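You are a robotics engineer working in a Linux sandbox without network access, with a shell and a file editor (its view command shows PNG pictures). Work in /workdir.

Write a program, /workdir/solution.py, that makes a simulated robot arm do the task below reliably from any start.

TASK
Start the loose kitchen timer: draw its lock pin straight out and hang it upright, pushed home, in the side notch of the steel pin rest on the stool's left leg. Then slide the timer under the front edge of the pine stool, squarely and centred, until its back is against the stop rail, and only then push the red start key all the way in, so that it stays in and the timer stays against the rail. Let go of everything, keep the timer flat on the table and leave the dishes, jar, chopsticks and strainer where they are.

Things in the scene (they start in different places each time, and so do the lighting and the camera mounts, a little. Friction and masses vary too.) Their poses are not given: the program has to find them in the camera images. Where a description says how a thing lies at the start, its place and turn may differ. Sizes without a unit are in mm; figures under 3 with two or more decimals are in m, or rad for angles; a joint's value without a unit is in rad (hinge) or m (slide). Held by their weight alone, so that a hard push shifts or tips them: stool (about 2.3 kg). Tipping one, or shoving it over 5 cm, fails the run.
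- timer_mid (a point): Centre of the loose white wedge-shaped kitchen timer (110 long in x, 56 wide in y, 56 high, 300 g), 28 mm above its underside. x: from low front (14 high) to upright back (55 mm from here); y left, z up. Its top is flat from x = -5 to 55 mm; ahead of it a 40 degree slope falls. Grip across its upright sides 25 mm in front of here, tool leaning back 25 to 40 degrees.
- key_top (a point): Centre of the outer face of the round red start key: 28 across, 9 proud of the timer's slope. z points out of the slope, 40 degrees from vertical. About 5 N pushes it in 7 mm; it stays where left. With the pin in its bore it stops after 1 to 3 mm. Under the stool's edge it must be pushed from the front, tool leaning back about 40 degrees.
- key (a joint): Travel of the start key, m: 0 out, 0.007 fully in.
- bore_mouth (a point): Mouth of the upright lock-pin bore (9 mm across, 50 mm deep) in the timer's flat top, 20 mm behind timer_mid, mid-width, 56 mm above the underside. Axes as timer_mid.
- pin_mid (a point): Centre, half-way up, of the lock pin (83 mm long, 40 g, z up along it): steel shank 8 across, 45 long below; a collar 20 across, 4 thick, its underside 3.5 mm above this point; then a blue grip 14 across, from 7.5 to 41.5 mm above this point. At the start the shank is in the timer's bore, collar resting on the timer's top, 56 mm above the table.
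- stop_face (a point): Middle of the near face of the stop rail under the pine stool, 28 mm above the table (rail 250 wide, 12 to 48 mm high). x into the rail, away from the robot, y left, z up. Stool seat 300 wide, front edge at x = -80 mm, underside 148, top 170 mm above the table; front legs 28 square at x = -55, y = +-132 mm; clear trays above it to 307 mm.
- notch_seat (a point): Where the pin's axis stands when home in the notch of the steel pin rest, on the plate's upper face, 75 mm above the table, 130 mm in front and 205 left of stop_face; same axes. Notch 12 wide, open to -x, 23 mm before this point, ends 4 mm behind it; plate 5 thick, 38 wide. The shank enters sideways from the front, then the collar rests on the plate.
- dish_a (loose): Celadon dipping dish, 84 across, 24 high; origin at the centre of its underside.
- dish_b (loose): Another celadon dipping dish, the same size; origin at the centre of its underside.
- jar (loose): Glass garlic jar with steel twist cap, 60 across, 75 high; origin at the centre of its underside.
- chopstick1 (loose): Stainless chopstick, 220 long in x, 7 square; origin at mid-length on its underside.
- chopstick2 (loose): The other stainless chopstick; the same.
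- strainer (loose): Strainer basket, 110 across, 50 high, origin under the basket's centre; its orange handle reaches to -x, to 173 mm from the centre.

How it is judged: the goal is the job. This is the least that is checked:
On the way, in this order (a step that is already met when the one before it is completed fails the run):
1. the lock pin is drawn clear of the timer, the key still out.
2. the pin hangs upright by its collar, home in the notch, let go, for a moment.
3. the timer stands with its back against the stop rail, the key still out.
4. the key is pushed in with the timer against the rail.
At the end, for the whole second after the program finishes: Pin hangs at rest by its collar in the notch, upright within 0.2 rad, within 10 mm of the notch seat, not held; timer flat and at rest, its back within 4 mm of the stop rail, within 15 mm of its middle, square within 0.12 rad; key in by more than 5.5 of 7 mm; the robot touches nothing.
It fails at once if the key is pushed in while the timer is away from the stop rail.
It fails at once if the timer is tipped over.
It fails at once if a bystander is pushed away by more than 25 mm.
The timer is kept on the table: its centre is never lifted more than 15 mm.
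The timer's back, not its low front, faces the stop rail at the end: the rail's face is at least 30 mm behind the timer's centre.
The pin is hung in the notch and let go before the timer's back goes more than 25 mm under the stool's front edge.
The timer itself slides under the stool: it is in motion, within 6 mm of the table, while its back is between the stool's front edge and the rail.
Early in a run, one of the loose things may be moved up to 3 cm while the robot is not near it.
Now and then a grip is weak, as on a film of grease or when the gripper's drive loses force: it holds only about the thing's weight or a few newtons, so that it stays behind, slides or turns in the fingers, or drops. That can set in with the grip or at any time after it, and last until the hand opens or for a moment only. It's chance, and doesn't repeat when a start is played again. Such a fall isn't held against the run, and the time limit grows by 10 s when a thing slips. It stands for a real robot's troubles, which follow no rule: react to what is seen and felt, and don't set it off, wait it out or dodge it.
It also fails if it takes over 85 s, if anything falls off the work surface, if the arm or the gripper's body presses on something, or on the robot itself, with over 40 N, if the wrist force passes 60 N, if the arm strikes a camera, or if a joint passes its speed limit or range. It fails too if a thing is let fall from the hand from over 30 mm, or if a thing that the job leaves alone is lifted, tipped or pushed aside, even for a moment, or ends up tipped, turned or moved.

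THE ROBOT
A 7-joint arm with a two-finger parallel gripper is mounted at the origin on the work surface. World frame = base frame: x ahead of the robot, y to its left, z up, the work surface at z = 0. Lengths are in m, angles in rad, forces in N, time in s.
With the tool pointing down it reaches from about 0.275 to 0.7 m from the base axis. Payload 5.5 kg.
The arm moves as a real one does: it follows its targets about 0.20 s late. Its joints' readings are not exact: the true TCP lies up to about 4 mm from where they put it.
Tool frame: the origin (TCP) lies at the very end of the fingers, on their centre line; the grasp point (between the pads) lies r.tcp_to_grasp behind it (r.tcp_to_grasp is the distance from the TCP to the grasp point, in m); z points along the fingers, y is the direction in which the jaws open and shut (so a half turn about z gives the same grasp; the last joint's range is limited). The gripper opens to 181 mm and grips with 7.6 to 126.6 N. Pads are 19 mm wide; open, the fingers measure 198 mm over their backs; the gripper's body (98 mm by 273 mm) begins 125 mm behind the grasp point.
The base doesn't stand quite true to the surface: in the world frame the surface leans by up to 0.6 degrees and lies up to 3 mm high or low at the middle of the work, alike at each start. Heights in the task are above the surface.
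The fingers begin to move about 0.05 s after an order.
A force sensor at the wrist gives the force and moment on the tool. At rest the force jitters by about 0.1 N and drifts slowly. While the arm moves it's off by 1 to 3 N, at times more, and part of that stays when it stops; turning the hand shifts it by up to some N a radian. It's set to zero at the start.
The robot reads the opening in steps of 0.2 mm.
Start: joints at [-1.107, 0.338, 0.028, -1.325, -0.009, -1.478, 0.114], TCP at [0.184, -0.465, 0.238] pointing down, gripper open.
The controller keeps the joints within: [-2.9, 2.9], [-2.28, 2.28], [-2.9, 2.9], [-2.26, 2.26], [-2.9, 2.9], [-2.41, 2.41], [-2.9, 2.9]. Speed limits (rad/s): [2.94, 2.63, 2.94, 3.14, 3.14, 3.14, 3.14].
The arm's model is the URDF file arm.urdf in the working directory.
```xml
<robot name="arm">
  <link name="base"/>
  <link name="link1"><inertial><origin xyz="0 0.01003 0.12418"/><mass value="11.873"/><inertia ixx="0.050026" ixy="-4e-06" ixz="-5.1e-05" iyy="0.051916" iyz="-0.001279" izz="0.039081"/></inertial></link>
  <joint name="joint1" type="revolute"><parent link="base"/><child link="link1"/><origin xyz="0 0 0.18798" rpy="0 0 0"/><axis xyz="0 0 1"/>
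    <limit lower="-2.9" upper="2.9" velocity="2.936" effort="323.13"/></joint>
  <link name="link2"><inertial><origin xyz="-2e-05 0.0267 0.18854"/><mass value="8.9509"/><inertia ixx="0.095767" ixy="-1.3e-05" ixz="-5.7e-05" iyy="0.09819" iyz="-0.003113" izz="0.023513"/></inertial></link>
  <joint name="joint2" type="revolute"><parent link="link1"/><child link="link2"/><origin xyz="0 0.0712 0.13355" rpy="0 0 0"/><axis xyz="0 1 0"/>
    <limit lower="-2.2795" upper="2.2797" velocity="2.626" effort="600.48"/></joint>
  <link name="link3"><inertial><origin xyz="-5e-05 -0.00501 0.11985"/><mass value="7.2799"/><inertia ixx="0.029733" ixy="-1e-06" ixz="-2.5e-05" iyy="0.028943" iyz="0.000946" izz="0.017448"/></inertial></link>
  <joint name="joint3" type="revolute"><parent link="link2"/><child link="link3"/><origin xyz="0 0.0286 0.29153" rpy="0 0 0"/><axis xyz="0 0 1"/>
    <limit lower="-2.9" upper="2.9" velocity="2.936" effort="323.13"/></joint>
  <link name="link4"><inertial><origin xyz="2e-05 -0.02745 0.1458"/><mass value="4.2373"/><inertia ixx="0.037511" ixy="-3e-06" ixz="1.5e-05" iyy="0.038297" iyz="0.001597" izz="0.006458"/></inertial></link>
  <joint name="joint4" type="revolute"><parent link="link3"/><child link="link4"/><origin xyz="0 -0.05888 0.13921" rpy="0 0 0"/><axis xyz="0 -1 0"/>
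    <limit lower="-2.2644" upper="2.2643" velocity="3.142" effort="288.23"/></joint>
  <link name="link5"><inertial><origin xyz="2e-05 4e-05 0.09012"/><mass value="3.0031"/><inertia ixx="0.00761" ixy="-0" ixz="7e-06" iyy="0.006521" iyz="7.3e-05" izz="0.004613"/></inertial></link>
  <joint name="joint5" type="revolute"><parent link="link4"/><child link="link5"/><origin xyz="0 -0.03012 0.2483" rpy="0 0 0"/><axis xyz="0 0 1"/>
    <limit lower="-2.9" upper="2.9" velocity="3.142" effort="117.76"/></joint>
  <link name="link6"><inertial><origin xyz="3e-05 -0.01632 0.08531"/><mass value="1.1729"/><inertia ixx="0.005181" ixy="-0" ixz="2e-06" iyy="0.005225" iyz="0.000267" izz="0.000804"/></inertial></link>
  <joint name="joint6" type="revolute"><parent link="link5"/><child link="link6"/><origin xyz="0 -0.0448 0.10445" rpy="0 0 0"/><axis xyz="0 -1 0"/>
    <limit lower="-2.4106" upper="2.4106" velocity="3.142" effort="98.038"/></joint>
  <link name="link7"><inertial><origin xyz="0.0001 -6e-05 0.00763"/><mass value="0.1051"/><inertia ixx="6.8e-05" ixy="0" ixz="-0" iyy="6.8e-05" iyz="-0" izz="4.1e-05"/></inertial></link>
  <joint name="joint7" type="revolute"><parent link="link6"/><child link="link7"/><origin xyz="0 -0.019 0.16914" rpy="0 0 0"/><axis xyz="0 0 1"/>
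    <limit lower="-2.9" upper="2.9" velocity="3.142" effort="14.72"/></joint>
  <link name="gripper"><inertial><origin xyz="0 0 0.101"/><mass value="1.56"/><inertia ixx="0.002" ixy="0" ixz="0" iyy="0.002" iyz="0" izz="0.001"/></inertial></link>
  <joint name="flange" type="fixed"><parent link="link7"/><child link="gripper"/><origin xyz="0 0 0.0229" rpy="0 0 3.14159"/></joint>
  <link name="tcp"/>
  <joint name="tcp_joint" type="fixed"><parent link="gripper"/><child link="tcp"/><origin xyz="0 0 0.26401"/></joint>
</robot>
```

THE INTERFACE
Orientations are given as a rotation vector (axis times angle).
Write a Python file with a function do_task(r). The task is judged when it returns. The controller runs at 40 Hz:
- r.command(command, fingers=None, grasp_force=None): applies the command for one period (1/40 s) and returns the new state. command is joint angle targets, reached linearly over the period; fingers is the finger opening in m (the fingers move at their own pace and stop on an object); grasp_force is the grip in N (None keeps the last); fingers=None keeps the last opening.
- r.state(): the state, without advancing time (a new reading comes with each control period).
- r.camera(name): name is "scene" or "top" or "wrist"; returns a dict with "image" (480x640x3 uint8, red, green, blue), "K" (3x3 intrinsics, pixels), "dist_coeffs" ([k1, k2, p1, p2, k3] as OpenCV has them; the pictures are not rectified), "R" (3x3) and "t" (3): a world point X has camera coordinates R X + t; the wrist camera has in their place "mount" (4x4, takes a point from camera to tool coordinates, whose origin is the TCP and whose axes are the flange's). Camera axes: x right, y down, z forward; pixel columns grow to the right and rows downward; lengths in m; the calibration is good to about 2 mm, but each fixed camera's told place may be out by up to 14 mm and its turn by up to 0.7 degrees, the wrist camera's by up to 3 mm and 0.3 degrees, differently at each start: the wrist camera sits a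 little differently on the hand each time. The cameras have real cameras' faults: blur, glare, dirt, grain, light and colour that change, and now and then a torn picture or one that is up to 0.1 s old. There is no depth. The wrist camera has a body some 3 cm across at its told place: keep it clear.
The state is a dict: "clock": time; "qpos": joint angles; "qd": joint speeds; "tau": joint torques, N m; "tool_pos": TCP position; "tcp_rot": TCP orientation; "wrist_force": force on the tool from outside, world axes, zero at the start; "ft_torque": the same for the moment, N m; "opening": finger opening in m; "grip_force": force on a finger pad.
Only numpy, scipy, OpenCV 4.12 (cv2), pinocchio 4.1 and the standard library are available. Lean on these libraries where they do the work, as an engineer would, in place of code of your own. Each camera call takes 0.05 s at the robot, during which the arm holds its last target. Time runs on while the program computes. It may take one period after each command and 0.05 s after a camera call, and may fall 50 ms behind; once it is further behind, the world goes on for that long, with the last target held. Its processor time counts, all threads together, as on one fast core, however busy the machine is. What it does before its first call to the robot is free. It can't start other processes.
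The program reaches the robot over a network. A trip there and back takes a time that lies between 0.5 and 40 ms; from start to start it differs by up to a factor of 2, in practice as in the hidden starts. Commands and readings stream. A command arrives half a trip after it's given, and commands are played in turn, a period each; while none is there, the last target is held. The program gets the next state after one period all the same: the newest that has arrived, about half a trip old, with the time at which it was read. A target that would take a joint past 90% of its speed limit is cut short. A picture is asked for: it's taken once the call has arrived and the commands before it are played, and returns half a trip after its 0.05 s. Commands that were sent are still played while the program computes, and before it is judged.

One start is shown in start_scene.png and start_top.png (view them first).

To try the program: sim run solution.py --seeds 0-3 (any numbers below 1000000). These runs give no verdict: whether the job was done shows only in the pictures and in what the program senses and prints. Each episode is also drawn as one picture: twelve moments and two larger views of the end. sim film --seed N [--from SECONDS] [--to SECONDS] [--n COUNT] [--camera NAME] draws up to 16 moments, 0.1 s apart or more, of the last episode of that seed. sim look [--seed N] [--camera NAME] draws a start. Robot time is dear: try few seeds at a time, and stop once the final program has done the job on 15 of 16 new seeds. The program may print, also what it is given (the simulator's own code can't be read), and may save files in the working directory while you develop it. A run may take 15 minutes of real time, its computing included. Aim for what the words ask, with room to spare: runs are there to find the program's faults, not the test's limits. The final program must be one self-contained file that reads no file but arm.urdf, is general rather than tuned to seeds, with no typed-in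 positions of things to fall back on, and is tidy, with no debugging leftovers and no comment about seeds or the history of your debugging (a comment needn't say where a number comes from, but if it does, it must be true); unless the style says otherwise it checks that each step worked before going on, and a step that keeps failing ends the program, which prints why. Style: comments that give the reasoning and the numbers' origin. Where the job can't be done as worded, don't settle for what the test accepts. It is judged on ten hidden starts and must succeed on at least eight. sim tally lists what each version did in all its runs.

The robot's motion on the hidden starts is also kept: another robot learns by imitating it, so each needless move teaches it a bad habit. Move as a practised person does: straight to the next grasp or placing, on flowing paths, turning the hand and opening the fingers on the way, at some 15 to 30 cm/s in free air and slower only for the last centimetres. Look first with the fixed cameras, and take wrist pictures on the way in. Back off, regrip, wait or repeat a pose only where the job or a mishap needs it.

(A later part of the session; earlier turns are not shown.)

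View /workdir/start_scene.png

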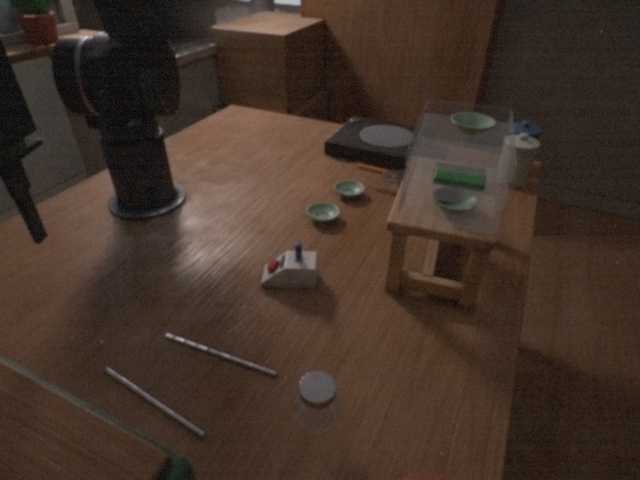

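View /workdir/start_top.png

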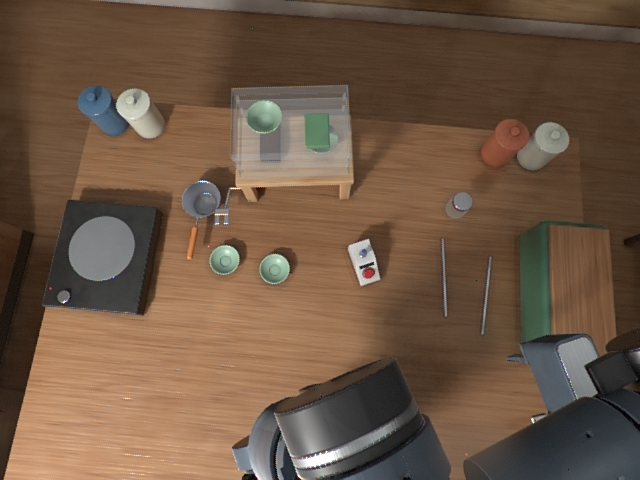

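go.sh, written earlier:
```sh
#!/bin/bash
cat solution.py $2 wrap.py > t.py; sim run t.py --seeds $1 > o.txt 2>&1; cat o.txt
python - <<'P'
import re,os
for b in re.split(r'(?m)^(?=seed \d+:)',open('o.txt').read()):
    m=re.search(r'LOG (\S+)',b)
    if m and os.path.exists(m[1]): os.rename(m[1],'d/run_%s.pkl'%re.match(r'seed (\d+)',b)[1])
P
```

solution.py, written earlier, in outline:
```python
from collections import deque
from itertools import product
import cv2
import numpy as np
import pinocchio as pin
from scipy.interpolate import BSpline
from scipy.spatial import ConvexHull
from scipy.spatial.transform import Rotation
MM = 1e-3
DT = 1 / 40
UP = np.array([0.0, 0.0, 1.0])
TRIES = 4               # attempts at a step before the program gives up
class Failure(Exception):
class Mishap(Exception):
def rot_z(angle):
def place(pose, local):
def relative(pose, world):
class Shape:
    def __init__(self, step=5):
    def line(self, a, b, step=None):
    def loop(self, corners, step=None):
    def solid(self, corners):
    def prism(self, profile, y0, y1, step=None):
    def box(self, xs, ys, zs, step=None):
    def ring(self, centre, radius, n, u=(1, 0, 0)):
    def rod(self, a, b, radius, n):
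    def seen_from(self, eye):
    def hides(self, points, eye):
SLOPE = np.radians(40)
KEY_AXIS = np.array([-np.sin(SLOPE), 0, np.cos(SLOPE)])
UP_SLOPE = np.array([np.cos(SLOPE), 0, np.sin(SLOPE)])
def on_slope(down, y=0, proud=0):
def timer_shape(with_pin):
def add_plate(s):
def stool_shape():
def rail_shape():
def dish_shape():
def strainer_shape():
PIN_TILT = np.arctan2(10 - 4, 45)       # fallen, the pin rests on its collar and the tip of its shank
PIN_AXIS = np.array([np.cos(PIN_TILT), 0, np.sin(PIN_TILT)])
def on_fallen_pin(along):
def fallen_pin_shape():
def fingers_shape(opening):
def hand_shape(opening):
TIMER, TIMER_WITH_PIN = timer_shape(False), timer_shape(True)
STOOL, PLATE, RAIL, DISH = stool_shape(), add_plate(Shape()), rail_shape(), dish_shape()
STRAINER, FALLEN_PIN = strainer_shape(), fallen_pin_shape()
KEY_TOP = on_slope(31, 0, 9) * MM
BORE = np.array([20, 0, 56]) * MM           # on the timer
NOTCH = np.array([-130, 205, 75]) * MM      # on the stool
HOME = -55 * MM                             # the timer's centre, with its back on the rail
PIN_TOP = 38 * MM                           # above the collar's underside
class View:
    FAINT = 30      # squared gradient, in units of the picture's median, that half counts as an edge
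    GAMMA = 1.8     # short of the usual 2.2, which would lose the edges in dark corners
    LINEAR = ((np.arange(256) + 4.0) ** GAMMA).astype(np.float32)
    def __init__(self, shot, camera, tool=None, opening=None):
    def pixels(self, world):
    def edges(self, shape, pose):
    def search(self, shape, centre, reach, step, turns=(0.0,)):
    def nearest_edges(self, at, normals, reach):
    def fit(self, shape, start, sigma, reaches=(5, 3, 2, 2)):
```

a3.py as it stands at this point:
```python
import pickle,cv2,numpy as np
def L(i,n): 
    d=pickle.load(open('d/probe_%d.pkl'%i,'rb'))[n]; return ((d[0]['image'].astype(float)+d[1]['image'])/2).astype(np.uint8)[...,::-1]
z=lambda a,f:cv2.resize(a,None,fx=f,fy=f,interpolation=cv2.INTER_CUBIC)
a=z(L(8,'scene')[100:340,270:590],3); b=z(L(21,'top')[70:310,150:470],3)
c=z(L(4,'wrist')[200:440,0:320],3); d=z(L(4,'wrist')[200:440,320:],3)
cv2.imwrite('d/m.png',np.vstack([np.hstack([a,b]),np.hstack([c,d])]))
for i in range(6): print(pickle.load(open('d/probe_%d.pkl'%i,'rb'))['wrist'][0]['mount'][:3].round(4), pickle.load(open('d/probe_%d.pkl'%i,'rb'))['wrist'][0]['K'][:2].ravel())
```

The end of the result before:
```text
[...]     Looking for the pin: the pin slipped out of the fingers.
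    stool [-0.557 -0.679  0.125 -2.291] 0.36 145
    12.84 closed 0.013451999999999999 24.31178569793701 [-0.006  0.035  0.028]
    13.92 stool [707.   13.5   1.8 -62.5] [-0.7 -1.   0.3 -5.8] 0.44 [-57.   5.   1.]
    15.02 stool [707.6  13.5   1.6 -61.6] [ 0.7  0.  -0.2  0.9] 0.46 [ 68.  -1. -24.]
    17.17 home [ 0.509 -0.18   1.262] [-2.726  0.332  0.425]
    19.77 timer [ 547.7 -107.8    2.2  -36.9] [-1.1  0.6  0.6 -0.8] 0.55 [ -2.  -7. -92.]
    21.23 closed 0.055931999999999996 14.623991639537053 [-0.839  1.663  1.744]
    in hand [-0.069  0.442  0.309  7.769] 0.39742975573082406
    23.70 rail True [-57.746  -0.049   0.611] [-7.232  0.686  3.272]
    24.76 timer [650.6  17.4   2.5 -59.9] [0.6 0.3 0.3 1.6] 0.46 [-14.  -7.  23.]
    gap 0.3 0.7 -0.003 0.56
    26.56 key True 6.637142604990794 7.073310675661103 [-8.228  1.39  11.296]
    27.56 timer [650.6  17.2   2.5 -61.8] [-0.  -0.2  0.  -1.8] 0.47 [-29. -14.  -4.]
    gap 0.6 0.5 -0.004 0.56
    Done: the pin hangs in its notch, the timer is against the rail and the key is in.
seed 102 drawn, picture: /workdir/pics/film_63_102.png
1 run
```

```bash
cd /workdir; cat > b7.py <<'E'
from solution import *;import pickle
np.set_printoptions(precision=3,suppress=True,linewidth=200)
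W=[(TIMER_WITH_PIN,(0.52,-0.05),(0.15,0.3),np.arange(-5,6)*0.14),(STOOL,(0.72,0.0),(0.12,0.2),np.arange(-6,7)*0.04)]
for i in range(24):
    d=pickle.load(open('d/probe_%d.pkl'%i,'rb'));o=[]
    V=[View(d[n][k],pin.SE3(d[n][k]['R'],d[n][k]['t'])) for n,k in (('top',0),('top',1),('scene',0),('scene',1))]
    for sh,m,re,tu in W:
        R=[v.fit(sh,v.search(sh,np.r_[m,0,0],re,.007,tu)[0],(.02,.02,.001,.2),(3,2,2)) for v in V]
        o+=['%.2f/%3.0f/%5.2f'%(q,1e3*np.linalg.norm(p[:2]-R[0][0][:2]),p[3]-R[0][0][3]) for p,q in R]+['|']
    print('%2d'%i,*o)
E
python b7.py; sed -n '/^# The job/,$p' solution.py
```

```text
 0 0.83/  0/ 0.00 0.83/  0/ 0.00 0.41/ 28/ 0.04 0.43/ 29/ 0.04 | 0.57/  0/ 0.00 0.57/  0/-0.00 0.15/ 23/ 0.03 0.17/ 23/ 0.02 |
 1 0.74/  0/ 0.00 0.74/  0/ 0.00 0.49/ 26/ 0.04 0.49/ 26/ 0.04 | 0.69/  0/ 0.00 0.68/  0/-0.00 0.31/ 22/ 0.02 0.31/ 22/ 0.02 |
 2 0.60/  0/ 0.00 0.59/  0/ 0.00 0.17/263/-0.59 0.15/262/-0.51 | 0.31/  0/ 0.00 0.32/  0/ 0.00 0.23/ 23/ 0.02 0.22/ 24/ 0.03 |
 3 0.81/  0/ 0.00 0.81/  0/-0.00 0.48/ 10/ 0.04 0.49/ 10/ 0.04 | 0.55/  0/ 0.00 0.56/  0/-0.00 0.34/  8/-0.01 0.32/  8/-0.02 |
 4 0.83/  0/ 0.00 0.83/  0/-0.00 0.44/ 11/-0.01 0.42/ 11/-0.01 | 0.50/  0/ 0.00 0.50/  0/ 0.00 0.15/ 15/ 0.02 0.16/ 16/ 0.03 |
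 5 0.82/  0/ 0.00 0.82/  0/-0.00 0.42/  1/-0.02 0.41/  1/-0.02 | 0.67/  0/ 0.00 0.67/  0/ 0.00 0.23/  6/ 0.02 0.24/  6/ 0.03 |
 6 0.75/  0/ 0.00 0.75/  0/ 0.00 0.50/ 17/ 0.01 0.50/ 17/ 0.01 | 0.51/  0/ 0.00 0.52/  0/ 0.00 0.28/ 14/-0.03 0.26/ 14/-0.03 |
 7 0.84/  0/ 0.00 0.84/  0/ 0.00 0.45/ 17/ 0.01 0.45/ 17/ 0.02 | 0.62/  0/ 0.00 0.62/  0/ 0.00 0.18/ 12/-0.00 0.18/ 13/-0.00 |
 8 0.83/  0/ 0.00 0.84/  0/-0.00 0.52/ 14/-0.06 0.51/ 14/-0.05 | 0.55/  0/ 0.00 0.55/  0/-0.00 0.38/ 11/ 0.00 0.39/ 11/ 0.00 |
 9 0.63/  0/ 0.00 0.65/  0/ 0.00 0.62/ 30/ 0.05 0.62/ 30/ 0.05 | 0.41/  0/ 0.00 0.42/  0/ 0.00 0.30/ 28/-0.01 0.30/ 29/ 0.00 |
10 0.76/  0/ 0.00 0.76/  0/ 0.00 0.61/ 17/ 0.05 0.62/ 17/ 0.06 | 0.53/  0/ 0.00 0.53/  0/-0.00 0.25/ 17/ 0.01 0.24/ 17/ 0.01 |
11 0.65/  0/ 0.00 0.74/  0/ 0.01 0.44/  7/-0.03 0.43/  8/-0.03 | 0.13/  0/ 0.00 0.23/  0/ 0.00 0.15/ 12/ 0.02 0.16/ 12/ 0.03 |
12 0.82/  0/ 0.00 0.82/  0/ 0.00 0.46/ 17/-0.04 0.47/ 17/-0.04 | 0.66/  0/ 0.00 0.66/  0/ 0.00 0.23/ 14/ 0.03 0.21/ 14/ 0.03 |
13 0.76/  0/ 0.00 0.77/  0/-0.00 0.54/ 18/-0.07 0.54/ 18/-0.07 | 0.49/  0/ 0.00 0.49/  0/ 0.00 0.24/ 23/ 0.01 0.25/ 23/ 0.01 |
14 0.85/  0/ 0.00 0.84/  0/ 0.00 0.52/ 12/ 0.05 0.52/ 11/ 0.04 | 0.57/  0/ 0.00 0.57/  0/ 0.00 0.25/ 11/ 0.01 0.25/ 11/ 0.01 |
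15 0.83/  0/ 0.00 0.84/  0/-0.00 0.33/  7/ 0.03 0.33/  7/ 0.04 | 0.61/  0/ 0.00 0.61/  0/-0.00 0.16/ 11/-0.03 0.16/ 11/-0.03 |
16 0.67/  0/ 0.00 0.67/  0/-0.00 0.41/ 21/ 0.02 0.42/ 21/ 0.02 | 0.47/  0/ 0.00 0.49/  0/-0.00 0.17/ 17/-0.03 0.17/ 17/-0.03 |
17 0.77/  0/ 0.00 0.78/  0/-0.00 0.55/ 16/ 0.04 0.56/ 16/ 0.04 | 0.66/  0/ 0.00 0.66/  0/ 0.00 0.26/ 13/ 0.01 0.27/ 13/ 0.01 |
18 0.80/  0/ 0.00 0.80/  0/-0.00 0.41/  9/-0.01 0.38/  9/-0.01 | 0.57/  0/ 0.00 0.57/  0/-0.00 0.24/  8/-0.07 0.20/  8/-0.07 |
19 0.82/  0/ 0.00 0.81/  0/-0.00 0.48/ 24/-0.00 0.49/ 24/-0.00 | 0.57/  0/ 0.00 0.57/  0/ 0.00 0.26/ 25/ 0.01 0.23/ 25/ 0.00 |
20 0.69/  0/ 0.00 0.77/  1/-0.00 0.47/ 12/ 0.02 0.48/ 12/ 0.02 | 0.51/  0/ 0.00 0.50/  0/ 0.00 0.17/  7/-0.02 0.16/  9/-0.03 |
21 0.82/  0/ 0.00 0.82/  0/-0.00 0.11/243/-0.04 0.11/249/-0.05 | 0.41/  0/ 0.00 0.41/  0/ 0.00 0.06/ 22/ 0.00 0.09/ 21/-0.02 |
22 0.82/  0/ 0.00 0.82/  0/ 0.00 0.55/ 13/ 0.04 0.54/ 12/ 0.03 | 0.69/  0/ 0.00 0.68/  0/ 0.00 0.35/ 13/-0.04 0.35/ 14/-0.04 |
23 0.85/  0/ 0.00 0.85/  0/-0.00 0.54/ 22/-0.02 0.54/ 22/-0.02 | 0.55/  0/ 0.00 0.55/  0/-0.00 0.17/ 21/-0.01 0.18/ 20/-0.01 |
# The job

TIMER_LEAN = 28             # degrees; keeps the gripper's body 15 mm off the seat with the timer at the rail
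PIN_GRASP = 23 * MM         # above the collar's underside: the leaning pads clear the collar by 4 mm
TIMER_GRASP = np.array([-25, 0, 23]) * MM   # the sides are 39 high here; the pads end 8 above the table
PIN_FORCE, TIMER_FORCE = 12.0, 10.0         # ample, yet a hard stop slips the grip before it does harm
TIMER_OPENING = 74 * MM                     # 9 mm spare a side, as a dish may stand close by


class Job:
    def __init__(self, r):
        self.arm, self.pad = Arm(r), r.tcp_to_grasp
        self.mount = None
        self.timer = self.stool = None
        self.pin_yaw = None     # the hand's yaw while it works with the pin
        self.overview = None    # the first picture from above
        self.dishes = []        # [pose, how far off it may be]

    # Looking ---------------------------------------------------------------------------------

    def fixed_view(self, name):
        shot = self.arm.shoot(name)[0]
        return View(shot, pin.SE3(shot["R"], shot["t"]))

    def wrist_view(self):
        shot, tool = self.arm.shoot("wrist")
        view = View(shot, (tool * self.mount).inverse(), tool, self.arm.opening)
        view.stool = self.stool.copy()
        return view

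    def survey(self):
        """Find timer, stool and dishes from above; the side camera helps out where glare hides one."""
        wanted = [("timer", TIMER_WITH_PIN, (0.52, -0.05), (0.15, 0.3), np.arange(-5, 6) * 0.14, 0.4),
                  ("stool", STOOL, (0.72, 0.0), (0.12, 0.2), np.arange(-6, 7) * 0.04, 0.2)]
        best = {name: (None, 0.0) for name, *_ in wanted}
        for camera in ("top", "scene", "top", "scene"):
            view = self.fixed_view(camera)
            for name, shape, middle, reach, turns, enough in wanted:
                if best[name][1] < enough:
                    start = view.search(shape, np.r_[middle, 0, 0], reach, 7 * MM, turns)[0]
                    found = view.fit(shape, start, (20 * MM, 20 * MM, MM, 0.2), (3, 2, 2))
                    best[name] = max(best[name], found, key=lambda f: f[1])
            if len(self.dishes) < 2 and camera == "top":
                self.overview = view
                self.find_dishes(view)
            if all(best[name][1] >= enough for name, *_, enough in wanted):
                break
        for name, *_, enough in wanted:
            if best[name][1] < 0.6 * enough:
                raise Failure(f"the fixed cameras do not show the {name}")
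        self.timer, self.stool = best["timer"][0], best["stool"][0]
        self.pin_yaw = self.stool[3]
        print("survey", best, self.dishes)

    def find_dishes(self, view):
        poses = view.search(DISH, np.array([0.47, 0.1, 0, 0]), (0.15, 0.3), 5 * MM)
        self.dishes = []
        for _ in range(2):
            pose, share = view.fit(DISH, poses[0], (10 * MM, 10 * MM, MM, 0.01), (2, 2))
            if share > 0.4:
                self.dishes.append([pose, 20 * MM])
            poses = poses[np.linalg.norm(poses[:, :2] - pose[:2], axis=1) > 70 * MM]

    def update_dishes(self, view):
        """The top camera may be 25 mm out, and a dish may have been moved by 30 mm since."""
        for dish in self.dishes:
            pose, share = view.locate(DISH, np.r_[dish[0][:2], self.timer[2], 0], 50 * MM, height=MM)
            if share > 0.4 and len(view.edges(DISH, pose)[0]) >= 16:
                dish[:] = pose, 0.0
        print("dishes", self.dishes)

    def update_stool(self, view, reach):
        """Refit the stool if enough of it shows; its height is taken from the timer's."""
        pose, share = view.locate(STOOL, np.r_[self.stool[:2], self.timer[2], self.stool[3]], reach, height=0.3 * MM)
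        print("stool", (pose - self.stool) * 1e3, round(share, 2), len(view.edges(STOOL, pose)[0]))
        if share > 0.17 and len(view.edges(STOOL, pose)[0]) > 60:
            self.stool = pose

    def calibrate(self):
        """Correct the wrist camera's told place by where it sees the open fingers."""
        shape = fingers_shape(self.arm.opening)
        for _ in range(TRIES):
            shot = self.arm.shoot("wrist")[0]
            told = pin.SE3(shot["mount"])
            view = View(shot, told.inverse())
            start = view.search(shape, np.zeros(4), (6 * MM, 6 * MM), MM)[0]
            offset, share = view.fit(shape, start, (3 * MM, 3 * MM, 3 * MM, 0.005))
            if share > 0.45:
                self.mount = pin.SE3(rot_z(offset[3]), offset[:3]).actInv(told)
                print("mount", offset, share)
                return
        raise Failure("the wrist camera does not show the fingers")

    def sight(self, name, shape, guess, reach, turns=(0.0,), enough=0.3):
        """A thing's pose from the wrist camera, and the view; a bad picture is taken again.

        A picture that is late while the hand comes down gives itself away: the table seems lower.
        """
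        for attempt in range(TRIES):
            view = self.wrist_view()
            sinking = self.arm.velocity[2] < -0.02
            pose, share = view.locate(shape, guess, reach * (1 + 0.3 * attempt), turns)
            print(f"{self.arm.state['clock']:.2f} {name}", (pose * 1e3).round(1), ((pose - guess) * 1e3).round(1), round(share, 2), (self.arm.velocity * 1e3).round())
            late = attempt == 0 and sinking and reach < 30 * MM and pose[2] < guess[2] - 2 * MM
            if share >= enough * (1 - 0.1 * attempt) and not late:
                return pose, view
            self.arm.run(self.arm.left - 0.1)
        raise Mishap(f"the wrist camera does not show the {name} where it should be")

    def straighten(self, yaw):
        """Go on until the hand no longer drifts sideways: then a late picture misleads only lengthwise."""
        self.arm.wait(lambda: abs(self.arm.velocity @ rot_z(yaw)[:, 1]) < 0.015, 0.6)

    # The hand --------------------------------------------------------------------------------

    def tcp_for(self, grasp_point, yaw, lean):
        return grasp_point + self.pad * tool_rotation(yaw, lean)[:, 2]

    def least_lean(self, degrees, gap, hand):
        """The least lean, from `degrees` up to 40, at which hand(lean) keeps `gap` from the stool."""
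        leans = np.radians(np.arange(degrees, 41))
        return next((a for a in leans if clearance(self.stool, hand(a)) > gap), leans[-1])

    def travel(self, position, yaw=None, lean=None, blend=0.3):
        """A move through free air: straight, or bowed back from the stool as little as is needed."""
        start = self.arm.goal
        end = np.r_[position, start[3] if yaw is None else yaw, start[4] if lean is None else lean, SWING]
        back = np.r_[-rot_z(self.stool[3])[:, 0], 0, 0, 0]
        wanted = min(25 * MM, clearance(self.stool, [start, end], HAND) - 2 * MM)
        for bow, share in product((0, 40 * MM, 80 * MM, 120 * MM), (0.5, 0.85, 0.15, 0.0, -0.1)):
            path = curve([start, start + share * (end - start) + bow * back, end])
            if clearance(self.stool, path, HAND) >= wanted:
                break
        print("travel", bow, share, clearance(self.stool, path, HAND))
        self.arm.follow(path, blend=blend)

    def close_on(self, name, width, force):
        arm = self.arm
        arm.fingers, arm.grip = 0.0, force
        arm.wait(lambda: arm.state["grip_force"] > 0.6 * force or arm.opening < width - 5 * MM, 0.6)
        print(f"{arm.state['clock']:.2f} closed", arm.opening, arm.state["grip_force"], arm.force())
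        if abs(arm.opening - width) > 3 * MM:
            raise Mishap(f"the fingers did not close on the {name}")
        if arm.state["grip_force"] < 0.6 * force:
            raise Mishap(f"the grip on the {name} is weak")

    def open_to(self, opening, clear):
        """Open, and wait only until the fingers are `clear` apart."""
        self.arm.fingers = opening
        self.arm.wait(lambda: self.arm.opening > clear, 0.8)

    def touch(self, direction, distance, speed, felt):
        """Creep on, on top of what is planned, until `felt`; False if the distance runs out first."""
        arm = self.arm
        for _ in range(round(distance / speed / DT)):
            arm.origin[:3] += direction * speed * DT
            arm.step()
            if felt():
                return True
        return arm.run(-SETTLE, felt)

    def stand_off(self, point):
        """After a mishap: rise clear, and come to rest with a point of the table in full view."""
        arm, yaw = self.arm, self.stool[3]
        arm.move(np.r_[arm.goal[:2], max(arm.goal[2], self.timer[2] + 125 * MM)], speed=0.15)
        x, y, _ = relative(self.stool, point)
        above = place(self.stool, (min(x - 45 * MM, -150 * MM), y, 140 * MM))
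        above[0] = max(above[0], 0.34)      # nearer than this the arm runs out of reach
        # Near the stool more lean lets the camera see under the seat; near the base there is none to give.
        lean = np.interp(x, (-250 * MM, -110 * MM), (0, np.radians(TIMER_LEAN)))
        self.travel(above, yaw, lean)
        arm.run(-0.2)

    # The pin ---------------------------------------------------------------------------------

    def pin_gone(self):
        return self.arm.opening < 5 * MM

    def draw_pin(self):
        """Grip the round pin with the hand already square to the stool, and pull straight up."""
        arm, yaw = self.arm, self.pin_yaw
        # Little lean suits the arm near its base; near the stool it takes more to clear the seat,
        # with room for the top camera's error and for the timer having been moved.
        lean = self.least_lean(15, 45 * MM, lambda a: np.r_[place(self.timer, BORE), yaw, a])
        back = -tool_rotation(yaw, lean / 2)[:, 2]      # near the camera's line of sight to the pin

        def grasp():
            return self.tcp_for(place(self.timer, BORE + PIN_GRASP * UP), yaw, lean)

        arm.fingers = 50 * MM
        if np.linalg.norm(grasp() - arm.goal[:3]) > 0.15:
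            aim = grasp()
            self.travel(aim + 115 * MM * back, yaw, lean)
            arm.run(0.42)
            self.timer, view = self.sight("timer", TIMER_WITH_PIN, self.timer, 64 * MM, (-0.1, 0.0, 0.1))
            arm.correct(grasp() - aim)
            # The top camera is out by about as much for the stool, which shows here if it is near.
            self.stool[:3] += grasp() - aim
            self.update_stool(view, 36 * MM)
        arm.move(grasp() + 30 * MM * back, yaw, lean, speed=0.11, blend=np.inf)
        arm.run(0.4)
        self.straighten(yaw)
        self.timer, _ = self.sight("timer", TIMER_WITH_PIN, self.timer, 28 * MM)
        arm.correct(grasp() + 30 * MM * back - arm.goal[:3])
        late = arm.left > 0.45      # a large correction has to end above the pin
        arm.move(grasp(), speed=0.07, blend=0.2 if late else np.inf)
        arm.run(0.35)
        arm.fingers = 28 * MM
        base = arm.force(6)
        if arm.run(-0.1, lambda: np.linalg.norm(arm.force() - base) > 8):
            raise Mishap("a finger bumped into the pin")
        # The joints stick when they reverse, each for a different time, which bends a brisk start
        # sideways by 4 mm. A 3 mm nudge frees them while the fingers close; then comes the pull.
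        arm.move(arm.goal[:3] + 3 * MM * UP, least=0.15)
        arm.move(arm.goal[:3] + 3 * MM * UP, least=0.7)
        self.close_on("pin", 14 * MM, PIN_FORCE)
        # 45 mm of shank, and the 28 that the pin can slide in the fingers without falling out.
        arm.move(arm.goal[:3] + 72 * MM * UP, speed=0.11, blend=0.4)
        if arm.run(0.35, lambda: self.pin_gone() or np.linalg.norm(arm.force() - base) > 12):
            if not self.pin_gone():     # jammed: put it back down before letting go
                arm.brake()
                arm.move(grasp(), speed=0.05)
                arm.run(-SETTLE)
            raise Mishap("the pin did not come out of its bore")
< truncated lines 249-395 >
...0.5)
        self.close_on("pin", width, 2 * PIN_FORCE)    # only a corner of the pads may hold it
        arm.move(arm.goal[:3] + lift * UP, speed=0.12)
        if arm.run(0.25, self.pin_gone):
            raise Mishap("the pin slipped out of the fingers")

    def take_from_plate(self, collar):
        """It hangs short of home: take it out of the notch to glide in afresh."""
        lean = np.radians(15)
        tcp = self.tcp_for(collar + PIN_GRASP * UP, self.pin_yaw, lean)
        self.pinch(np.r_[tcp, self.pin_yaw, lean, SWING], 10 * MM)
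        self.arm.move(self.arm.goal[:3] - 40 * MM * rot_z(self.stool[3])[:, 0], speed=0.06, blend=0.2)
        return tcp - collar, lean, 0.0

    def posts(self):
        """Cylinders (x, y, top, radius) that cover what stands near the pin's way."""
        strainer = self.overview.search(STRAINER, np.r_[place(self.stool, NOTCH * (1, 1.5, 0)), 0],
                                        (0.12, 0.12), 6 * MM, np.arange(-8, 9) * 0.1)[0]
        parts = [(strainer, (0, 0, 50), 70)] + [(strainer, (x, 0, 58), 22) for x in range(-75, -176, -20)]
        parts += [(self.timer, (x, 0, 56), 36) for x in (-35, 0, 35)]
        parts += [(self.stool, (x, 200, 78), 28) for x in (-135, -95, -60)]
        parts += [(pose, (0, 0, 24), 42 + doubt / MM) for pose, doubt in self.dishes]
        return np.array([np.r_[place(pose, np.array(top) * MM), radius * MM] for pose, top, radius in parts])

    def take_from_table(self, fallen):
        """Grip the fallen pin with the hand tipped 45 degrees over its blue end.

        Turning the hand to lean back then stands the pin upright. If there is no room or reach
        for that, first take it from straight above and lay it down where there is.
        """
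        arm, posts = self.arm, self.posts()
        tipped, lean = -np.pi / 4, np.pi / 4 - PIN_TILT
        ready = np.r_[place(self.stool, NOTCH + (-65 * MM, 0, 50 * MM)), self.pin_yaw, lean, SWING]

        def slanted(pose):
            return np.r_[place(pose, on_fallen_pin(20) * MM - 1 * MM * UP), pose[3], tipped, SWING]

        def upright(pose, tcp, quarter_turns):
            """From above, with just enough lean to keep the wrist camera off the trays."""
            return np.r_[place(pose, np.array(tcp) * MM), pose[3] + quarter_turns * np.pi / 2, 0.2, SWING]

        def raised(hand):
            return hand + (0, 0, 90 * MM, 0, 0, 0)

        def room(hand, width=14 * MM):
            poses = np.linspace(hand, raised(hand), 4)
            points = np.vstack([BODY, FINGERS + np.sign(FINGERS) * (0, width / 2 - 7 * MM, 0)])
            return clearance(self.stool, poses, points) > 8 * MM and clear_of(posts, hand_points(poses, points))

        def workable(pose):
            hand = slanted(pose)
            return room(hand) and arm.reaches(raised(hand), hand, raised(hand), ready)

        def transfers():
            """Ways to lay the pin somewhere workable, the nearest spots first."""
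            # Across the grip; end to end, where the gripper is too wide for that; across the shank.
            ways = ([((20, 0, 5.5), n, 14 * MM) for n in (0, -2, 2)] + [((-4, 0, 3.5), n, 83 * MM) for n in (-1, 1)]
                    + [((-17, 0, 3.5), n, 8 * MM) for n in (0, -2, 2)])
            ways = [(tcp, n, width) for tcp, n, width in ways if room(upright(fallen, tcp, n), width)]
            spots = [np.r_[place(self.stool, (x * MM, y * MM, 0))[:2], fallen[2], self.stool[3] + side * yaw]
                     for x, y, side, yaw in product(range(-160, -321, -40), range(-240, 161, 40), (1, -1), (1.57, 2.0, 2.4))]
            for spot in sorted(spots, key=lambda s: np.linalg.norm((s - fallen) * (1, 1, 0, 0.1))) if ways else ():
                lying = place(spot, np.linspace((-55, 0, 0), (50, 0, 0), 6) * MM)
                if clear_of(posts + (0, 0, 0, 10 * MM), lying) and workable(spot):
                    for tcp, n, width in ways:
                        pick, put = upright(fallen, tcp, n), upright(spot, tcp, n)
                        if room(put, width) and arm.reaches(raised(pick), pick, raised(pick), raised(put), put):
                            yield spot, pick, put, width

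        if not workable(fallen):
            transfer = next(transfers(), None)
            if transfer is None:
                raise Failure("the pin has fallen where the hand cannot get at it")
            spot, pick, put, width = transfer
            self.pinch(pick, 90 * MM, width)
            self.travel(raised(put)[:3], put[3], blend=0.25)
            arm.move(put[:3] + 2 * MM * UP, speed=0.1, blend=0.2)
            if arm.run(-SETTLE, self.pin_gone):
                raise Mishap("the pin slipped out of the fingers")
            self.open_to(width + 16 * MM, width + 12 * MM)
            arm.move(raised(put)[:3], speed=0.15)
            arm.run(0.25)
            arm.fingers = 100 * MM      # out of the camera's way
            arm.run(-SETTLE)
            fallen, _ = self.sight("pin", FALLEN_PIN, spot, 20 * MM, np.arange(-3, 4) * 0.1)
        hand = slanted(fallen)
        self.pinch(hand, 90 * MM)
        in_tool = (hand[:3] - place(fallen, on_fallen_pin(0) * MM)) @ tool_rotation(hand[3], tipped)
        return tool_rotation(self.pin_yaw, lean) @ in_tool, lean, 3 * MM

    # The timer -------------------------------------------------------------------------------

    def holding(self, timer, lean):
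        """Hand pose that grips the timer."""
        return np.r_[self.tcp_for(place(timer, TIMER_GRASP), timer[3], lean), timer[3], lean, SWING]

    def grip_timer(self):
        """Come down in front of the timer and level out, so that the slide carries on the same way."""
        arm = self.arm

        def way_in(lean):
            """Hand poses on the way in; the last of the lean is taken while coming down."""
            grip = self.holding(self.timer, lean)
            above, near, low = (grip + np.r_[rot_z(grip[3]) @ (x * MM, 0, z * MM), 0, 0, 0]
                                for x, z in ((-25, 85), (-22, 42), (-16, 4)))
            above[4] = max(lean - 0.12, self.least_lean(0, 25 * MM, lambda a: np.r_[above[:4], a]))
            return above, near, low, grip

        # Turned askew near the stool, the wide gripper needs more lean to clear the seat.
        # Very near the base the arm cannot give the full lean, and takes the rest while sliding.
        lean = self.least_lean(TIMER_LEAN, 12 * MM, lambda a: self.holding(self.timer, a))
        while lean > 0.2 and not arm.reaches(*way_in(lean)):
            lean -= 0.05
        above, near, _, _ = way_in(lean)
        arm.fingers = TIMER_OPENING
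        self.travel(above[:3], *above[3:5])
        arm.run(0.45)
        self.update_dishes(self.wrist_view())
        arm.move(near[:3], lean=lean, speed=0.1, blend=0.45)
        arm.run(0.25)
        self.timer, _ = self.sight("timer", TIMER, self.timer, 16 * MM)
        arm.follow(curve([arm.goal, *way_in(lean)[2:]]), speed=0.1, blend=np.inf)
        base = arm.force(6)
        if arm.run(-0.25, lambda: np.linalg.norm(arm.force() - base) > 8):
            raise Mishap("a finger bumped into something beside the timer")
        base = arm.force(3)
        self.close_on("timer", 56 * MM, TIMER_FORCE)
        return base

    def slide_timer(self):
        """Slide the timer round to the stool's centre line, then straight in until the rail is felt."""
        arm, stool = self.arm, self.stool
        base = self.grip_timer()
        hand, width, ahead = arm.goal, arm.opening, rot_z(stool[3])[:, 0]
        offset = relative(self.timer, hand[:3])

        def hand_path(path):
            yaws = stool[3] + path[:, 2]
            centres = place(stool, np.c_[path[:, :2], np.zeros(len(path))])[:, :2]
            xy = centres + offset[0] * np.c_[np.cos(yaws), np.sin(yaws)]
            leans = np.interp(np.linspace(0, 1, len(path)), (0, 0.7), (hand[4], max(hand[4], np.radians(TIMER_LEAN))))
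            return np.c_[xy, np.full(len(path), hand[2]), yaws, leans, np.full(len(path), SWING)]

        def held(tcp, yaw):
            """Where the timer is if it has not slipped."""
            return np.r_[(tcp - rot_z(yaw) @ offset)[:2], self.timer[2], yaw]

        def depth():
            return relative(stool, self.timer[:3])[0]

        def slipped_or_caught(press=2.0, sink=5.0):
            force = arm.force() - base
            self.timer = held(arm.position, arm.target[3])
            # The table is not quite level and the arm is stiff. To keep the timer lightly on it,
            # rise when pressing it down and sink when carrying its weight.
            arm.origin[2] += np.clip(force[2] - press, -sink, 5) * 0.35 * MM * DT
            return abs(arm.opening - width) > 3 * MM or np.hypot(*force[:2]) > 6 + 0.6 * max(force[2], 0)

        def drag(periods):
            """Force against the slide, less the friction of any pressing on the table."""
            force = arm.force(periods) - base
            return -force @ ahead - 0.25 * max(force[2], 0)

        discs = [(-55 * MM, y * MM, 19 * MM) for y in (-132, 132)]      # the front legs
        discs += [(*relative(stool, pose[:3])[:2], 42 * MM + doubt) for pose, doubt in self.dishes]
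        start = np.r_[relative(stool, self.timer[:3])[:2], hand[3] - stool[3]]
        path = slide_path(start, max(start[0], HOME - 10 * MM), np.array(discs),
                          lambda p: 10 * max(0.0, 12 * MM - clearance(stool, hand_path(p))))
        print("path", (path[::6] * 1e3).round().tolist())
        arm.follow(hand_path(path), speed=0.15)
        if arm.run(0.6, slipped_or_caught):
            raise Mishap("the timer slipped or caught on something")
        view = self.wrist_view()
        R = view.tool.rotation
        guess = held(view.tool.translation, np.arctan2(R[1, 0], R[0, 0]))
        seen, share = view.locate(TIMER, guess, 40 * MM, height=MM)
        print("in hand", (seen - guess) * 1e3, share)
        slip = relative(guess, seen[:3])[0] if share > 0.3 else 0.0
        if not -5 * MM < slip < 9 * MM:     # lagging, it would bring the gripper too near the seat
            self.timer = seen
            raise Mishap("the timer slid in the fingers")
        offset[0] -= slip
        arm.correct(-slip * ahead)
        if arm.run(0.25, lambda: slipped_or_caught(0, 0)):
            raise Mishap("the timer slipped or caught on something")
        # The stool itself gives way at about 5 N, so the rail is known by half of that.
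        sliding = min(drag(8), 2.0)
        felt = self.touch(ahead, HOME + 4 * MM - path[-1, 0], 0.012,
                          lambda: slipped_or_caught(0, 0) or drag(3) > sliding + 2.5)
        print(f"{arm.state['clock']:.2f} rail", felt, relative(stool, self.timer[:3]) * 1e3, arm.force() - base)
        if not felt or depth() < HOME - 7 * MM:
            raise Mishap("the timer did not reach the rail")
        arm.stay()
        self.open_to(TIMER_OPENING, 64 * MM)

    # The key ---------------------------------------------------------------------------------

    def off_rail(self):
        """Look how the timer lies: words for what is wrong, or None if it is home."""
        self.timer, view = self.sight("timer", TIMER, self.timer, 12 * MM)
        # Both in one picture and at one height, so that the camera's errors cancel in the gap.
        guess = np.r_[self.stool[:2], self.timer[2], self.stool[3]]
        stool, share = view.fit(RAIL, guess, (10 * MM, 0.1 * MM, 0.1 * MM, 0.02), (9, 4, 2))
        x, y, _ = relative(stool, self.timer[:3])
        gap, turn = HOME - x if share > 0.4 else 0.0, self.timer[3] - stool[3]
        print("gap", round(gap / MM, 1), round(y / MM, 1), round(turn, 3), round(share, 2))
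        if gap > 3 * MM or abs(y) > 10 * MM or abs(turn) > 0.07:
            return f"{gap / MM:.0f} mm from the rail, {y / MM:.0f} mm off centre, turned by {turn:.2f}"
        return None

    def face_key(self):
        """Rise to just before the key, fingers still open, and see that the timer is home."""
        self.arm.move(place(self.timer, KEY_TOP + 20 * MM * KEY_AXIS), self.timer[3], SLOPE, speed=0.15)
        self.arm.run(-0.1)
        fault = self.off_rail()
        if fault:
            raise Mishap(f"the timer is {fault}")

    def park_timer(self):
        for _ in range(TRIES):
            try:
                self.slide_timer()
                return self.face_key()
            except Mishap as mishap:
                print(f"Gripping the timer again: {mishap}.")
                self.arm.brake()
                self.open_to(TIMER_OPENING + 10 * MM, TIMER_OPENING)
                behind = self.timer - np.r_[rot_z(self.timer[3])[:, 0] * 40 * MM, 0]
                self.stand_off(behind[:3])
                self.timer, view = self.sight("timer", TIMER, behind, 100 * MM, np.arange(-4, 5) * 0.1)
                self.update_stool(view, 24 * MM)
        raise Failure("the timer could not be brought to the rail")

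    def push_key(self):
        """Push along the key's axis with shut fingers: 5 N for 7 mm, then a hard stop."""
        arm, first = self.arm, None
        arm.fingers = 0.0
        for _ in range(TRIES):
            key, out = place(self.timer, KEY_TOP), rot_z(self.timer[3]) @ KEY_AXIS
            arm.move(key + 6 * MM * out, speed=0.04, least=0.6)
            arm.run(0.25)
            base = arm.force(6)

            def pushing(force):
                return lambda: (arm.force() - base) @ out > force

            if self.touch(-out, 14 * MM, 0.014, pushing(2.2)) and first is None:
                first = arm.position
            # The stop is so hard that even a creep raises 20 N: meet it as slowly as can be afforded.
            if first is not None:
                arm.move(first - 5.5 * MM * out, least=0.3)
            stopped = self.touch(-out, 5 * MM, 0.003, pushing(9.5))
            # Contact is noticed up to 1 mm late, so 5.8 mm felt is the whole stroke.
            travel = 0.0 if first is None else (first - arm.position) @ out
            print(f"{arm.state['clock']:.2f} key", stopped, travel * 1e3, (key - arm.position) @ out * 1e3, arm.force() - base)
            arm.stay()
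            arm.move(key + 50 * MM * out, speed=0.15)
            arm.run(-0.15)
            fault = self.off_rail()
            if fault:
                raise Failure(f"after the push the timer is {fault}")
            if stopped and travel > 5.8 * MM:
                return
            print(f"Pushing again: the key went in by only {travel / MM:.1f} mm.")
        raise Failure("the key does not go all the way in")

    def run(self):
        self.calibrate()
        self.survey()
        self.store_pin()
        self.park_timer()
        self.push_key()
        print("Done: the pin hangs in its notch, the timer is against the rail and the key is in.")


def do_task(r):
    try:
        Job(r).run()
    except (Failure, Mishap) as failure:
        print("Stopped:", failure)
```

```bash
cd /workdir && wc -l solution.py && sed -n 1,330p solution.py
```

```bash
cd /workdir && sed -n 330,720p solution.py
```

```bash
cd /workdir && sed -n '720,$p' solution.py; cat go.sh ed.py wrap.py; cat f_bore.py
```

```text
1286 solution.py
"""Start the kitchen timer: hang up its lock pin, slide it against the stool's rail, push its key.

Things are found by fitting wire models to the edges in the pictures: roughly with the fixed
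cameras, then to a millimetre or two with the wrist camera on the way in. The last millimetres
to each stop are found by feel. Models are typed in mm; all else is in m, rad, N and s.
A thing's pose is (x, y, z, yaw), z being the table's height there. The stool's origin is on the
table below stop_face, the timer's on the table below timer_mid.
"""
from collections import deque
from itertools import product

import cv2
import numpy as np
import pinocchio as pin
from scipy.interpolate import BSpline
from scipy.spatial import ConvexHull
from scipy.spatial.transform import Rotation

cv2.setNumThreads(1)    # all threads' processor time counts against the clock

MM = 1e-3
DT = 1 / 40
UP = np.array([0.0, 0.0, 1.0])
TRIES = 4               # attempts at a step before the program gives up


class Failure(Exception):
    """The job cannot go on; the message says why."""


class Mishap(Exception):
    """An attempt went wrong in a way that another attempt may mend."""


def rot_z(angle):
    return pin.rpy.rpyToMatrix(0.0, 0.0, float(angle))


def place(pose, local):
    """World position of points given in a thing's frame."""
    return pose[:3] + np.asarray(local, float) @ rot_z(pose[3]).T


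def relative(pose, world):
    """World points in a thing's frame."""
    return (np.asarray(world, float) - pose[:3]) @ rot_z(pose[3])


# ---------------------------------------------------------------------------------------------
# Models. Sizes are the task's, but for those marked as measured from camera pictures.

class Shape:
    """Wire model, built in mm: edges to look for, and the convex solids that hide them."""

    def __init__(self, step=5):
        self.step, self.points, self.tangents, self.solids, self.rods = step, [], [], [], []

    def line(self, a, b, step=None):
        a, b = np.array(a, float), np.array(b, float)
        length = np.linalg.norm(b - a)
        n = max(1, round(length / (step or self.step)))
        self.points += list((a + np.outer((np.arange(n) + 0.5) / n, b - a)) * MM)
        self.tangents += [(b - a) / length] * n

    def loop(self, corners, step=None):
        for a, b in zip(corners, np.roll(corners, -1, 0)):
            self.line(a, b, step)

    def solid(self, corners):
        planes = ConvexHull(np.array(corners, float) * MM).equations
        self.solids.append(np.unique(planes.round(7), axis=0))

    def prism(self, profile, y0, y1, step=None):
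        ends = [[(x, y, z) for x, z in profile] for y in (y0, y1)]
        self.solid(ends[0] + ends[1])
        for end in ends:
            self.loop(end, step)
        for a, b in zip(*ends):
            self.line(a, b, step)

    def box(self, xs, ys, zs, step=None):
        self.prism([(xs[0], zs[0]), (xs[1], zs[0]), (xs[1], zs[1]), (xs[0], zs[1])], *ys, step)

    def ring(self, centre, radius, n, u=(1, 0, 0)):
        """A circle in the plane of u and y; returns its points."""
        angle = np.arange(n)[:, None] * 2 * np.pi / n
        u, v = np.array(u, float), np.array([0.0, 1.0, 0.0])
        rim = np.array(centre) + radius * (np.cos(angle) * u + np.sin(angle) * v)
        self.points += list(rim * MM)
        self.tangents += list(np.cos(angle) * v - np.sin(angle) * u)
        return list(rim)

    def rod(self, a, b, radius, n):
        """A cylinder's two outline edges, which depend on where it is seen from."""
        self.rods.append((np.array(a) * MM, np.array(b) * MM, radius * MM, n))

    def seen_from(self, eye):
        points, tangents = list(self.points), list(self.tangents)
        for a, b, radius, n in self.rods:
            side = np.cross(b - a, eye - a)
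            side *= radius / np.linalg.norm(side)
            for share in (np.arange(n) + 0.5) / n:
                points += [a + share * (b - a) + side, a + share * (b - a) - side]
                tangents += [(b - a) / np.linalg.norm(b - a)] * 2
        points, tangents = np.array(points), np.array(tangents)
        shown = ~self.hides(points, eye)
        return points[shown], tangents[shown]

    def hides(self, points, eye):
        """Clip the sight lines against each solid, shrunk a little so that its own edges show."""
        hidden = np.zeros(len(points), bool)
        for planes in self.solids:
            start = points @ planes[:, :3].T + planes[:, 3] + 0.2 * MM
            rate = (eye - points) @ planes[:, :3].T + 1e-12
            cut = -start / rate
            hidden |= np.where(rate < 0, cut, 0).max(1).clip(0) < np.where(rate > 0, cut, 1).min(1)
        return hidden


SLOPE = np.radians(40)
KEY_AXIS = np.array([-np.sin(SLOPE), 0, np.cos(SLOPE)])
UP_SLOPE = np.array([np.cos(SLOPE), 0, np.sin(SLOPE)])


def on_slope(down, y=0, proud=0):
    """Point (mm) of the timer's slope, `down` from its upper edge."""
    return np.array([-5, y, 56]) - down * UP_SLOPE + proud * KEY_AXIS


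def timer_shape(with_pin):
    s = Shape(6)
    s.prism([(-55, 0), (55, 0), (55, 56), (-5, 56), (-55, 14)], -28, 28)
    # Measured: the key's place on the slope, the bezel round it and the dark display above it.
    s.solid(s.ring(on_slope(31, 0, 9), 14, 20, UP_SLOPE) + Shape().ring(on_slope(31), 14, 12, UP_SLOPE))
    s.ring(on_slope(31, 0, 1), 17.2, 20, UP_SLOPE)
    s.loop([on_slope(5, -20.5), on_slope(5, 20.5), on_slope(14, 20.5), on_slope(14, -20.5)], 4)
    if with_pin:
        s.solid(s.ring((20, 0, 94), 7, 10) + Shape().ring((20, 0, 60), 7, 8))
        s.rod((20, 0, 60), (20, 0, 94), 7, 3)
        s.ring((20, 0, 60), 10, 10)
    else:
        s.ring((20, 0, 56), 4.5, 8)
    return s


def add_plate(s):
    """The pin rest's forked plate; its rear edge is measured."""
    s.loop([(-153, 186, 75), (-153, 199, 75), (-126, 199, 75), (-126, 211, 75), (-153, 211, 75),
            (-153, 224, 75), (-111, 224, 75), (-111, 186, 75)], 3.5)
    return s


def stool_shape():
    """The seat's depth, the rear legs, the side bars and the rail's thickness are measured."""
    s = Shape(14)
    s.box((-80, 110), (-150, 150), (148, 170))
    s.box((0, 20), (-124, 124), (12, 48))
    for y in (-132, 132):
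        s.box((-69, -41), (y - 14, y + 14), (0, 148), 9)
        s.box((77, 105), (y - 14, y + 14), (0, 148))
        s.box((-41, 77), (y - 8, y + 8), (14, 48))
    return add_plate(s)


def rail_shape():
    """The rail's lower edge on either side of the timer: it shows crisply from in front."""
    s = Shape()
    for side in (-1, 1):
        s.line((0, side * 40, 12), (0, side * 112, 12))
    return s


def dish_shape():
    s = Shape()
    s.ring((0, 0, 24), 42, 48)
    return s


def strainer_shape():
    """The handle's orange part, taken to be level with the rim, is measured."""
    s = Shape()
    s.ring((0, 0, 50), 55, 48)
    s.rod((-90, 0, 50), (-173, 0, 50), 7, 12)
    return s


PIN_TILT = np.arctan2(10 - 4, 45)       # fallen, the pin rests on its collar and the tip of its shank
PIN_AXIS = np.array([np.cos(PIN_TILT), 0, np.sin(PIN_TILT)])


def on_fallen_pin(along):
    """Point (mm) of a fallen pin's axis, from the collar's underside toward the grip's end."""
    return np.array([0, 0, 10]) + along * PIN_AXIS


def fallen_pin_shape():
    s = Shape(3)
    s.rod(on_fallen_pin(6), on_fallen_pin(37), 7, 10)
    s.rod(on_fallen_pin(-44), on_fallen_pin(-2), 4, 10)
    for along, half in ((38, 6), (4, 6), (-45, 3)):
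        s.line(on_fallen_pin(along) - (0, half, 0), on_fallen_pin(along) + (0, half, 0))
    return s


def fingers_shape(opening):
    """Outline of the wide-open fingers in the tool frame, measured."""
    s, half = Shape(3), opening / MM / 2
    for side in (-1, 1):
        s.line((7, side * half, 0), (-9, side * half, 0), 1.5)
        s.line((-9.2, side * half, -2), (-9.2, side * half, -56))
        s.line((9.5, side * (half + 7.8), -2), (9.5, side * (half + 10.6), -54))
        s.line((9.5, side * (half + 4), 0), (9.5, side * (half + 7.5), 0), 1)
    return s


def hand_shape(opening):
    """What the fingers hide from the wrist camera, with 2 mm to spare, in the tool frame."""
    s, half = Shape(), opening / MM / 2
    inner = half - 2 if half > 10 else -2       # a narrow gap holds the pin, or nothing to see
    for side in (-1, 1):
        s.solid(list(product((-12, 12), (side * inner, side * (half + 12)), (2, -60))))
        s.solid(list(product((-15, 15), (side * inner, side * (half + 24)), (-55, -120))))
    return s


TIMER, TIMER_WITH_PIN = timer_shape(False), timer_shape(True)
STOOL, PLATE, RAIL, DISH = stool_shape(), add_plate(Shape()), rail_shape(), dish_shape()
STRAINER, FALLEN_PIN = strainer_shape(), fallen_pin_shape()

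KEY_TOP = on_slope(31, 0, 9) * MM
BORE = np.array([20, 0, 56]) * MM           # on the timer
NOTCH = np.array([-130, 205, 75]) * MM      # on the stool
HOME = -55 * MM                             # the timer's centre, with its back on the rail
PIN_TOP = 38 * MM                           # above the collar's underside


# ---------------------------------------------------------------------------------------------
# Seeing

class View:
    """One undistorted picture, the camera's pose (world to camera) and the colour gradients."""

    FAINT = 30      # squared gradient, in units of the picture's median, that half counts as an edge
    GAMMA = 1.8     # short of the usual 2.2, which would lose the edges in dark corners
    LINEAR = ((np.arange(256) + 4.0) ** GAMMA).astype(np.float32)

    def __init__(self, shot, camera, tool=None, opening=None):
        self.K, self.R, self.t = shot["K"], camera.rotation.copy(), camera.translation.copy()
        self.eye = -self.R.T @ self.t
        self.tool, self.hand = tool, None if tool is None else hand_shape(opening)
        self.rows = 475 if tool is None else 345    # below this the wrist camera sees the gripper
        self.image = shot["image"]
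        if np.any(shot["dist_coeffs"]):
            self.image = cv2.undistort(self.image, self.K, shot["dist_coeffs"])
        # Blur acts on light, not on pixel values: with the gamma left in, bright things look larger
        # and so nearer. Dividing by the surroundings evens out the grain. Brightness, red-blue and
        # green-magenta are each scaled by their median gradient, to make all lightings alike.
        light = cv2.GaussianBlur(cv2.LUT(self.image, self.LINEAR), (0, 0), 1.0)
        scale = cv2.pow(cv2.blur(light, (21, 21)), 0.5 / self.GAMMA - 1) / (2 * self.GAMMA)
        mix = np.array([[1, 1, 1], [1, 0, -1], [-1, 2, -1]], np.float32) / 3
        self.gx, self.gy = (cv2.transform(cv2.Sobel(light, cv2.CV_32F, dx, 1 - dx) * scale, mix) for dx in (1, 0))
        rough = np.hypot(self.gx[:345:7, ::7], self.gy[:345:7, ::7]).reshape(-1, 3)
        self.gain = (1 / (np.median(rough, 0) + 0.03)).astype(np.float32)
        self.directions = None
        self.stool = None       # its pose, if known: it hides what is under it

    def pixels(self, world):
        c = (world @ self.R.T + self.t) @ self.K.T
        return c[..., :2] / c[..., 2:]

    def edges(self, shape, pose):
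        """The shape's edge points that show in this picture, and their normals in the picture."""
        points, tangents = shape.seen_from(relative(pose, self.eye))
        world = place(pose, points)
        at = self.pixels(world)
        along = self.pixels(place(pose, points + tangents * MM)) - at
        shown = (at > 5).all(1) & (at < (635, self.rows)).all(1)
        if self.hand is not None:
            origin, R = self.tool.translation, self.tool.rotation
            shown &= ~self.hand.hides((world - origin) @ R, (self.eye - origin) @ R)
        if self.stool is not None and shape not in (STOOL, PLATE, RAIL):
            shown &= ~STOOL.hides(relative(self.stool, world), relative(self.stool, self.eye))
        normals = along[:, ::-1] * (1, -1) / np.linalg.norm(along, axis=1, keepdims=True)
        return points[shown], normals[shown]

    def search(self, shape, centre, reach, step, turns=(0.0,)):
        """Poses on a grid round centre, best first by how well their edges lie along the picture's."""
        if self.directions is None:     # per pixel (cos 2a, sin 2a) of the gradient, faded if faint
            xx, yy, xy = (cv2.transform(a * b, self.gain[None] ** 2) for a, b in
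                          ((self.gx, self.gx), (self.gy, self.gy), (self.gx, self.gy)))
            total = xx + yy + self.FAINT
            self.directions = cv2.merge([(xx - yy) / total, 2 * xy / total])
        step_pixels = step * self.K[0, 0] / np.linalg.norm(self.eye - centre[:3])
        field = cv2.GaussianBlur(self.directions, (0, 0), max(1.0, 0.6 * step_pixels))
        xs, ys = (np.arange(-round(r / step), round(r / step) + 1) * step for r in reach)
        shifts = np.stack(np.meshgrid(xs, ys, [0.0], [0.0]), -1).reshape(-1, 4)
        P = self.K @ self.R
        moved = (shifts[:, :3] @ P.T).astype(np.float32)
        poses, scores = [], []
        for turn in turns:
            pose = centre + (0, 0, 0, turn)
            points, n = self.edges(shape, pose)
            poses.append(pose + shifts)
            if len(points) < 12:
                scores.append(np.zeros(len(shifts)))
                continue
            base = (place(pose, points) @ P.T + self.K @ self.t).astype(np.float32)
            u, v, w = (moved[:, i, None] + base[:, i] for i in range(3))
            found = cv2.remap(field, u / w, v / w, cv2.INTER_LINEAR).reshape(len(shifts), -1)
            wanted = np.c_[n[:, 0] ** 2 - n[:, 1] ** 2, 2 * n[:, 0] * n[:, 1]].astype(np.float32)
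            scores.append(found @ wanted.ravel() / len(points))
        return np.concatenate(poses)[np.argsort(-np.concatenate(scores))]

    def nearest_edges(self, at, normals, reach):
        """Pixels along each normal to the best edge of that direction, and how clear it is (0 to 1)."""
        s = np.arange(-reach - 1, reach + 1.01, 0.5)
        grid = (at[:, None] + s[:, None] * normals[:, None]).astype(np.float32)
        gx, gy = (cv2.remap(g, grid, None, cv2.INTER_LINEAR) * self.gain for g in (self.gx, self.gy))
        nx, ny = normals[:, 0, None, None], normals[:, 1, None, None]
        power = np.sqrt(((gx * nx + gy * ny) ** 2 - (gx * ny - gy * nx) ** 2).sum(2).clip(0))
        left, mid, right = power[:, :-2], power[:, 1:-1], power[:, 2:]
        peaks = np.where((mid >= left) & (mid > right), mid, 0)
        best = (peaks * np.exp(-0.5 * (s[1:-1] / reach) ** 2)).argmax(1)
        left, mid, right, peak = (a[np.arange(len(at)), best] for a in (left, mid, right, peaks))
        between = (0.25 * (right - left) / (2 * mid - left - right + 1e-6)).clip(-0.5, 0.5)
        return s[1:-1][best] + between, peak ** 2 / (peak ** 2 + self.FAINT)

    def fit(self, shape, start, sigma, reaches=(5, 3, 2, 2)):
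        """Robust Gauss-Newton fit, held to start within sigma: the pose and the share of edges met."""
        pose, stiffness = np.array(start, float), np.array(sigma) ** -2
```

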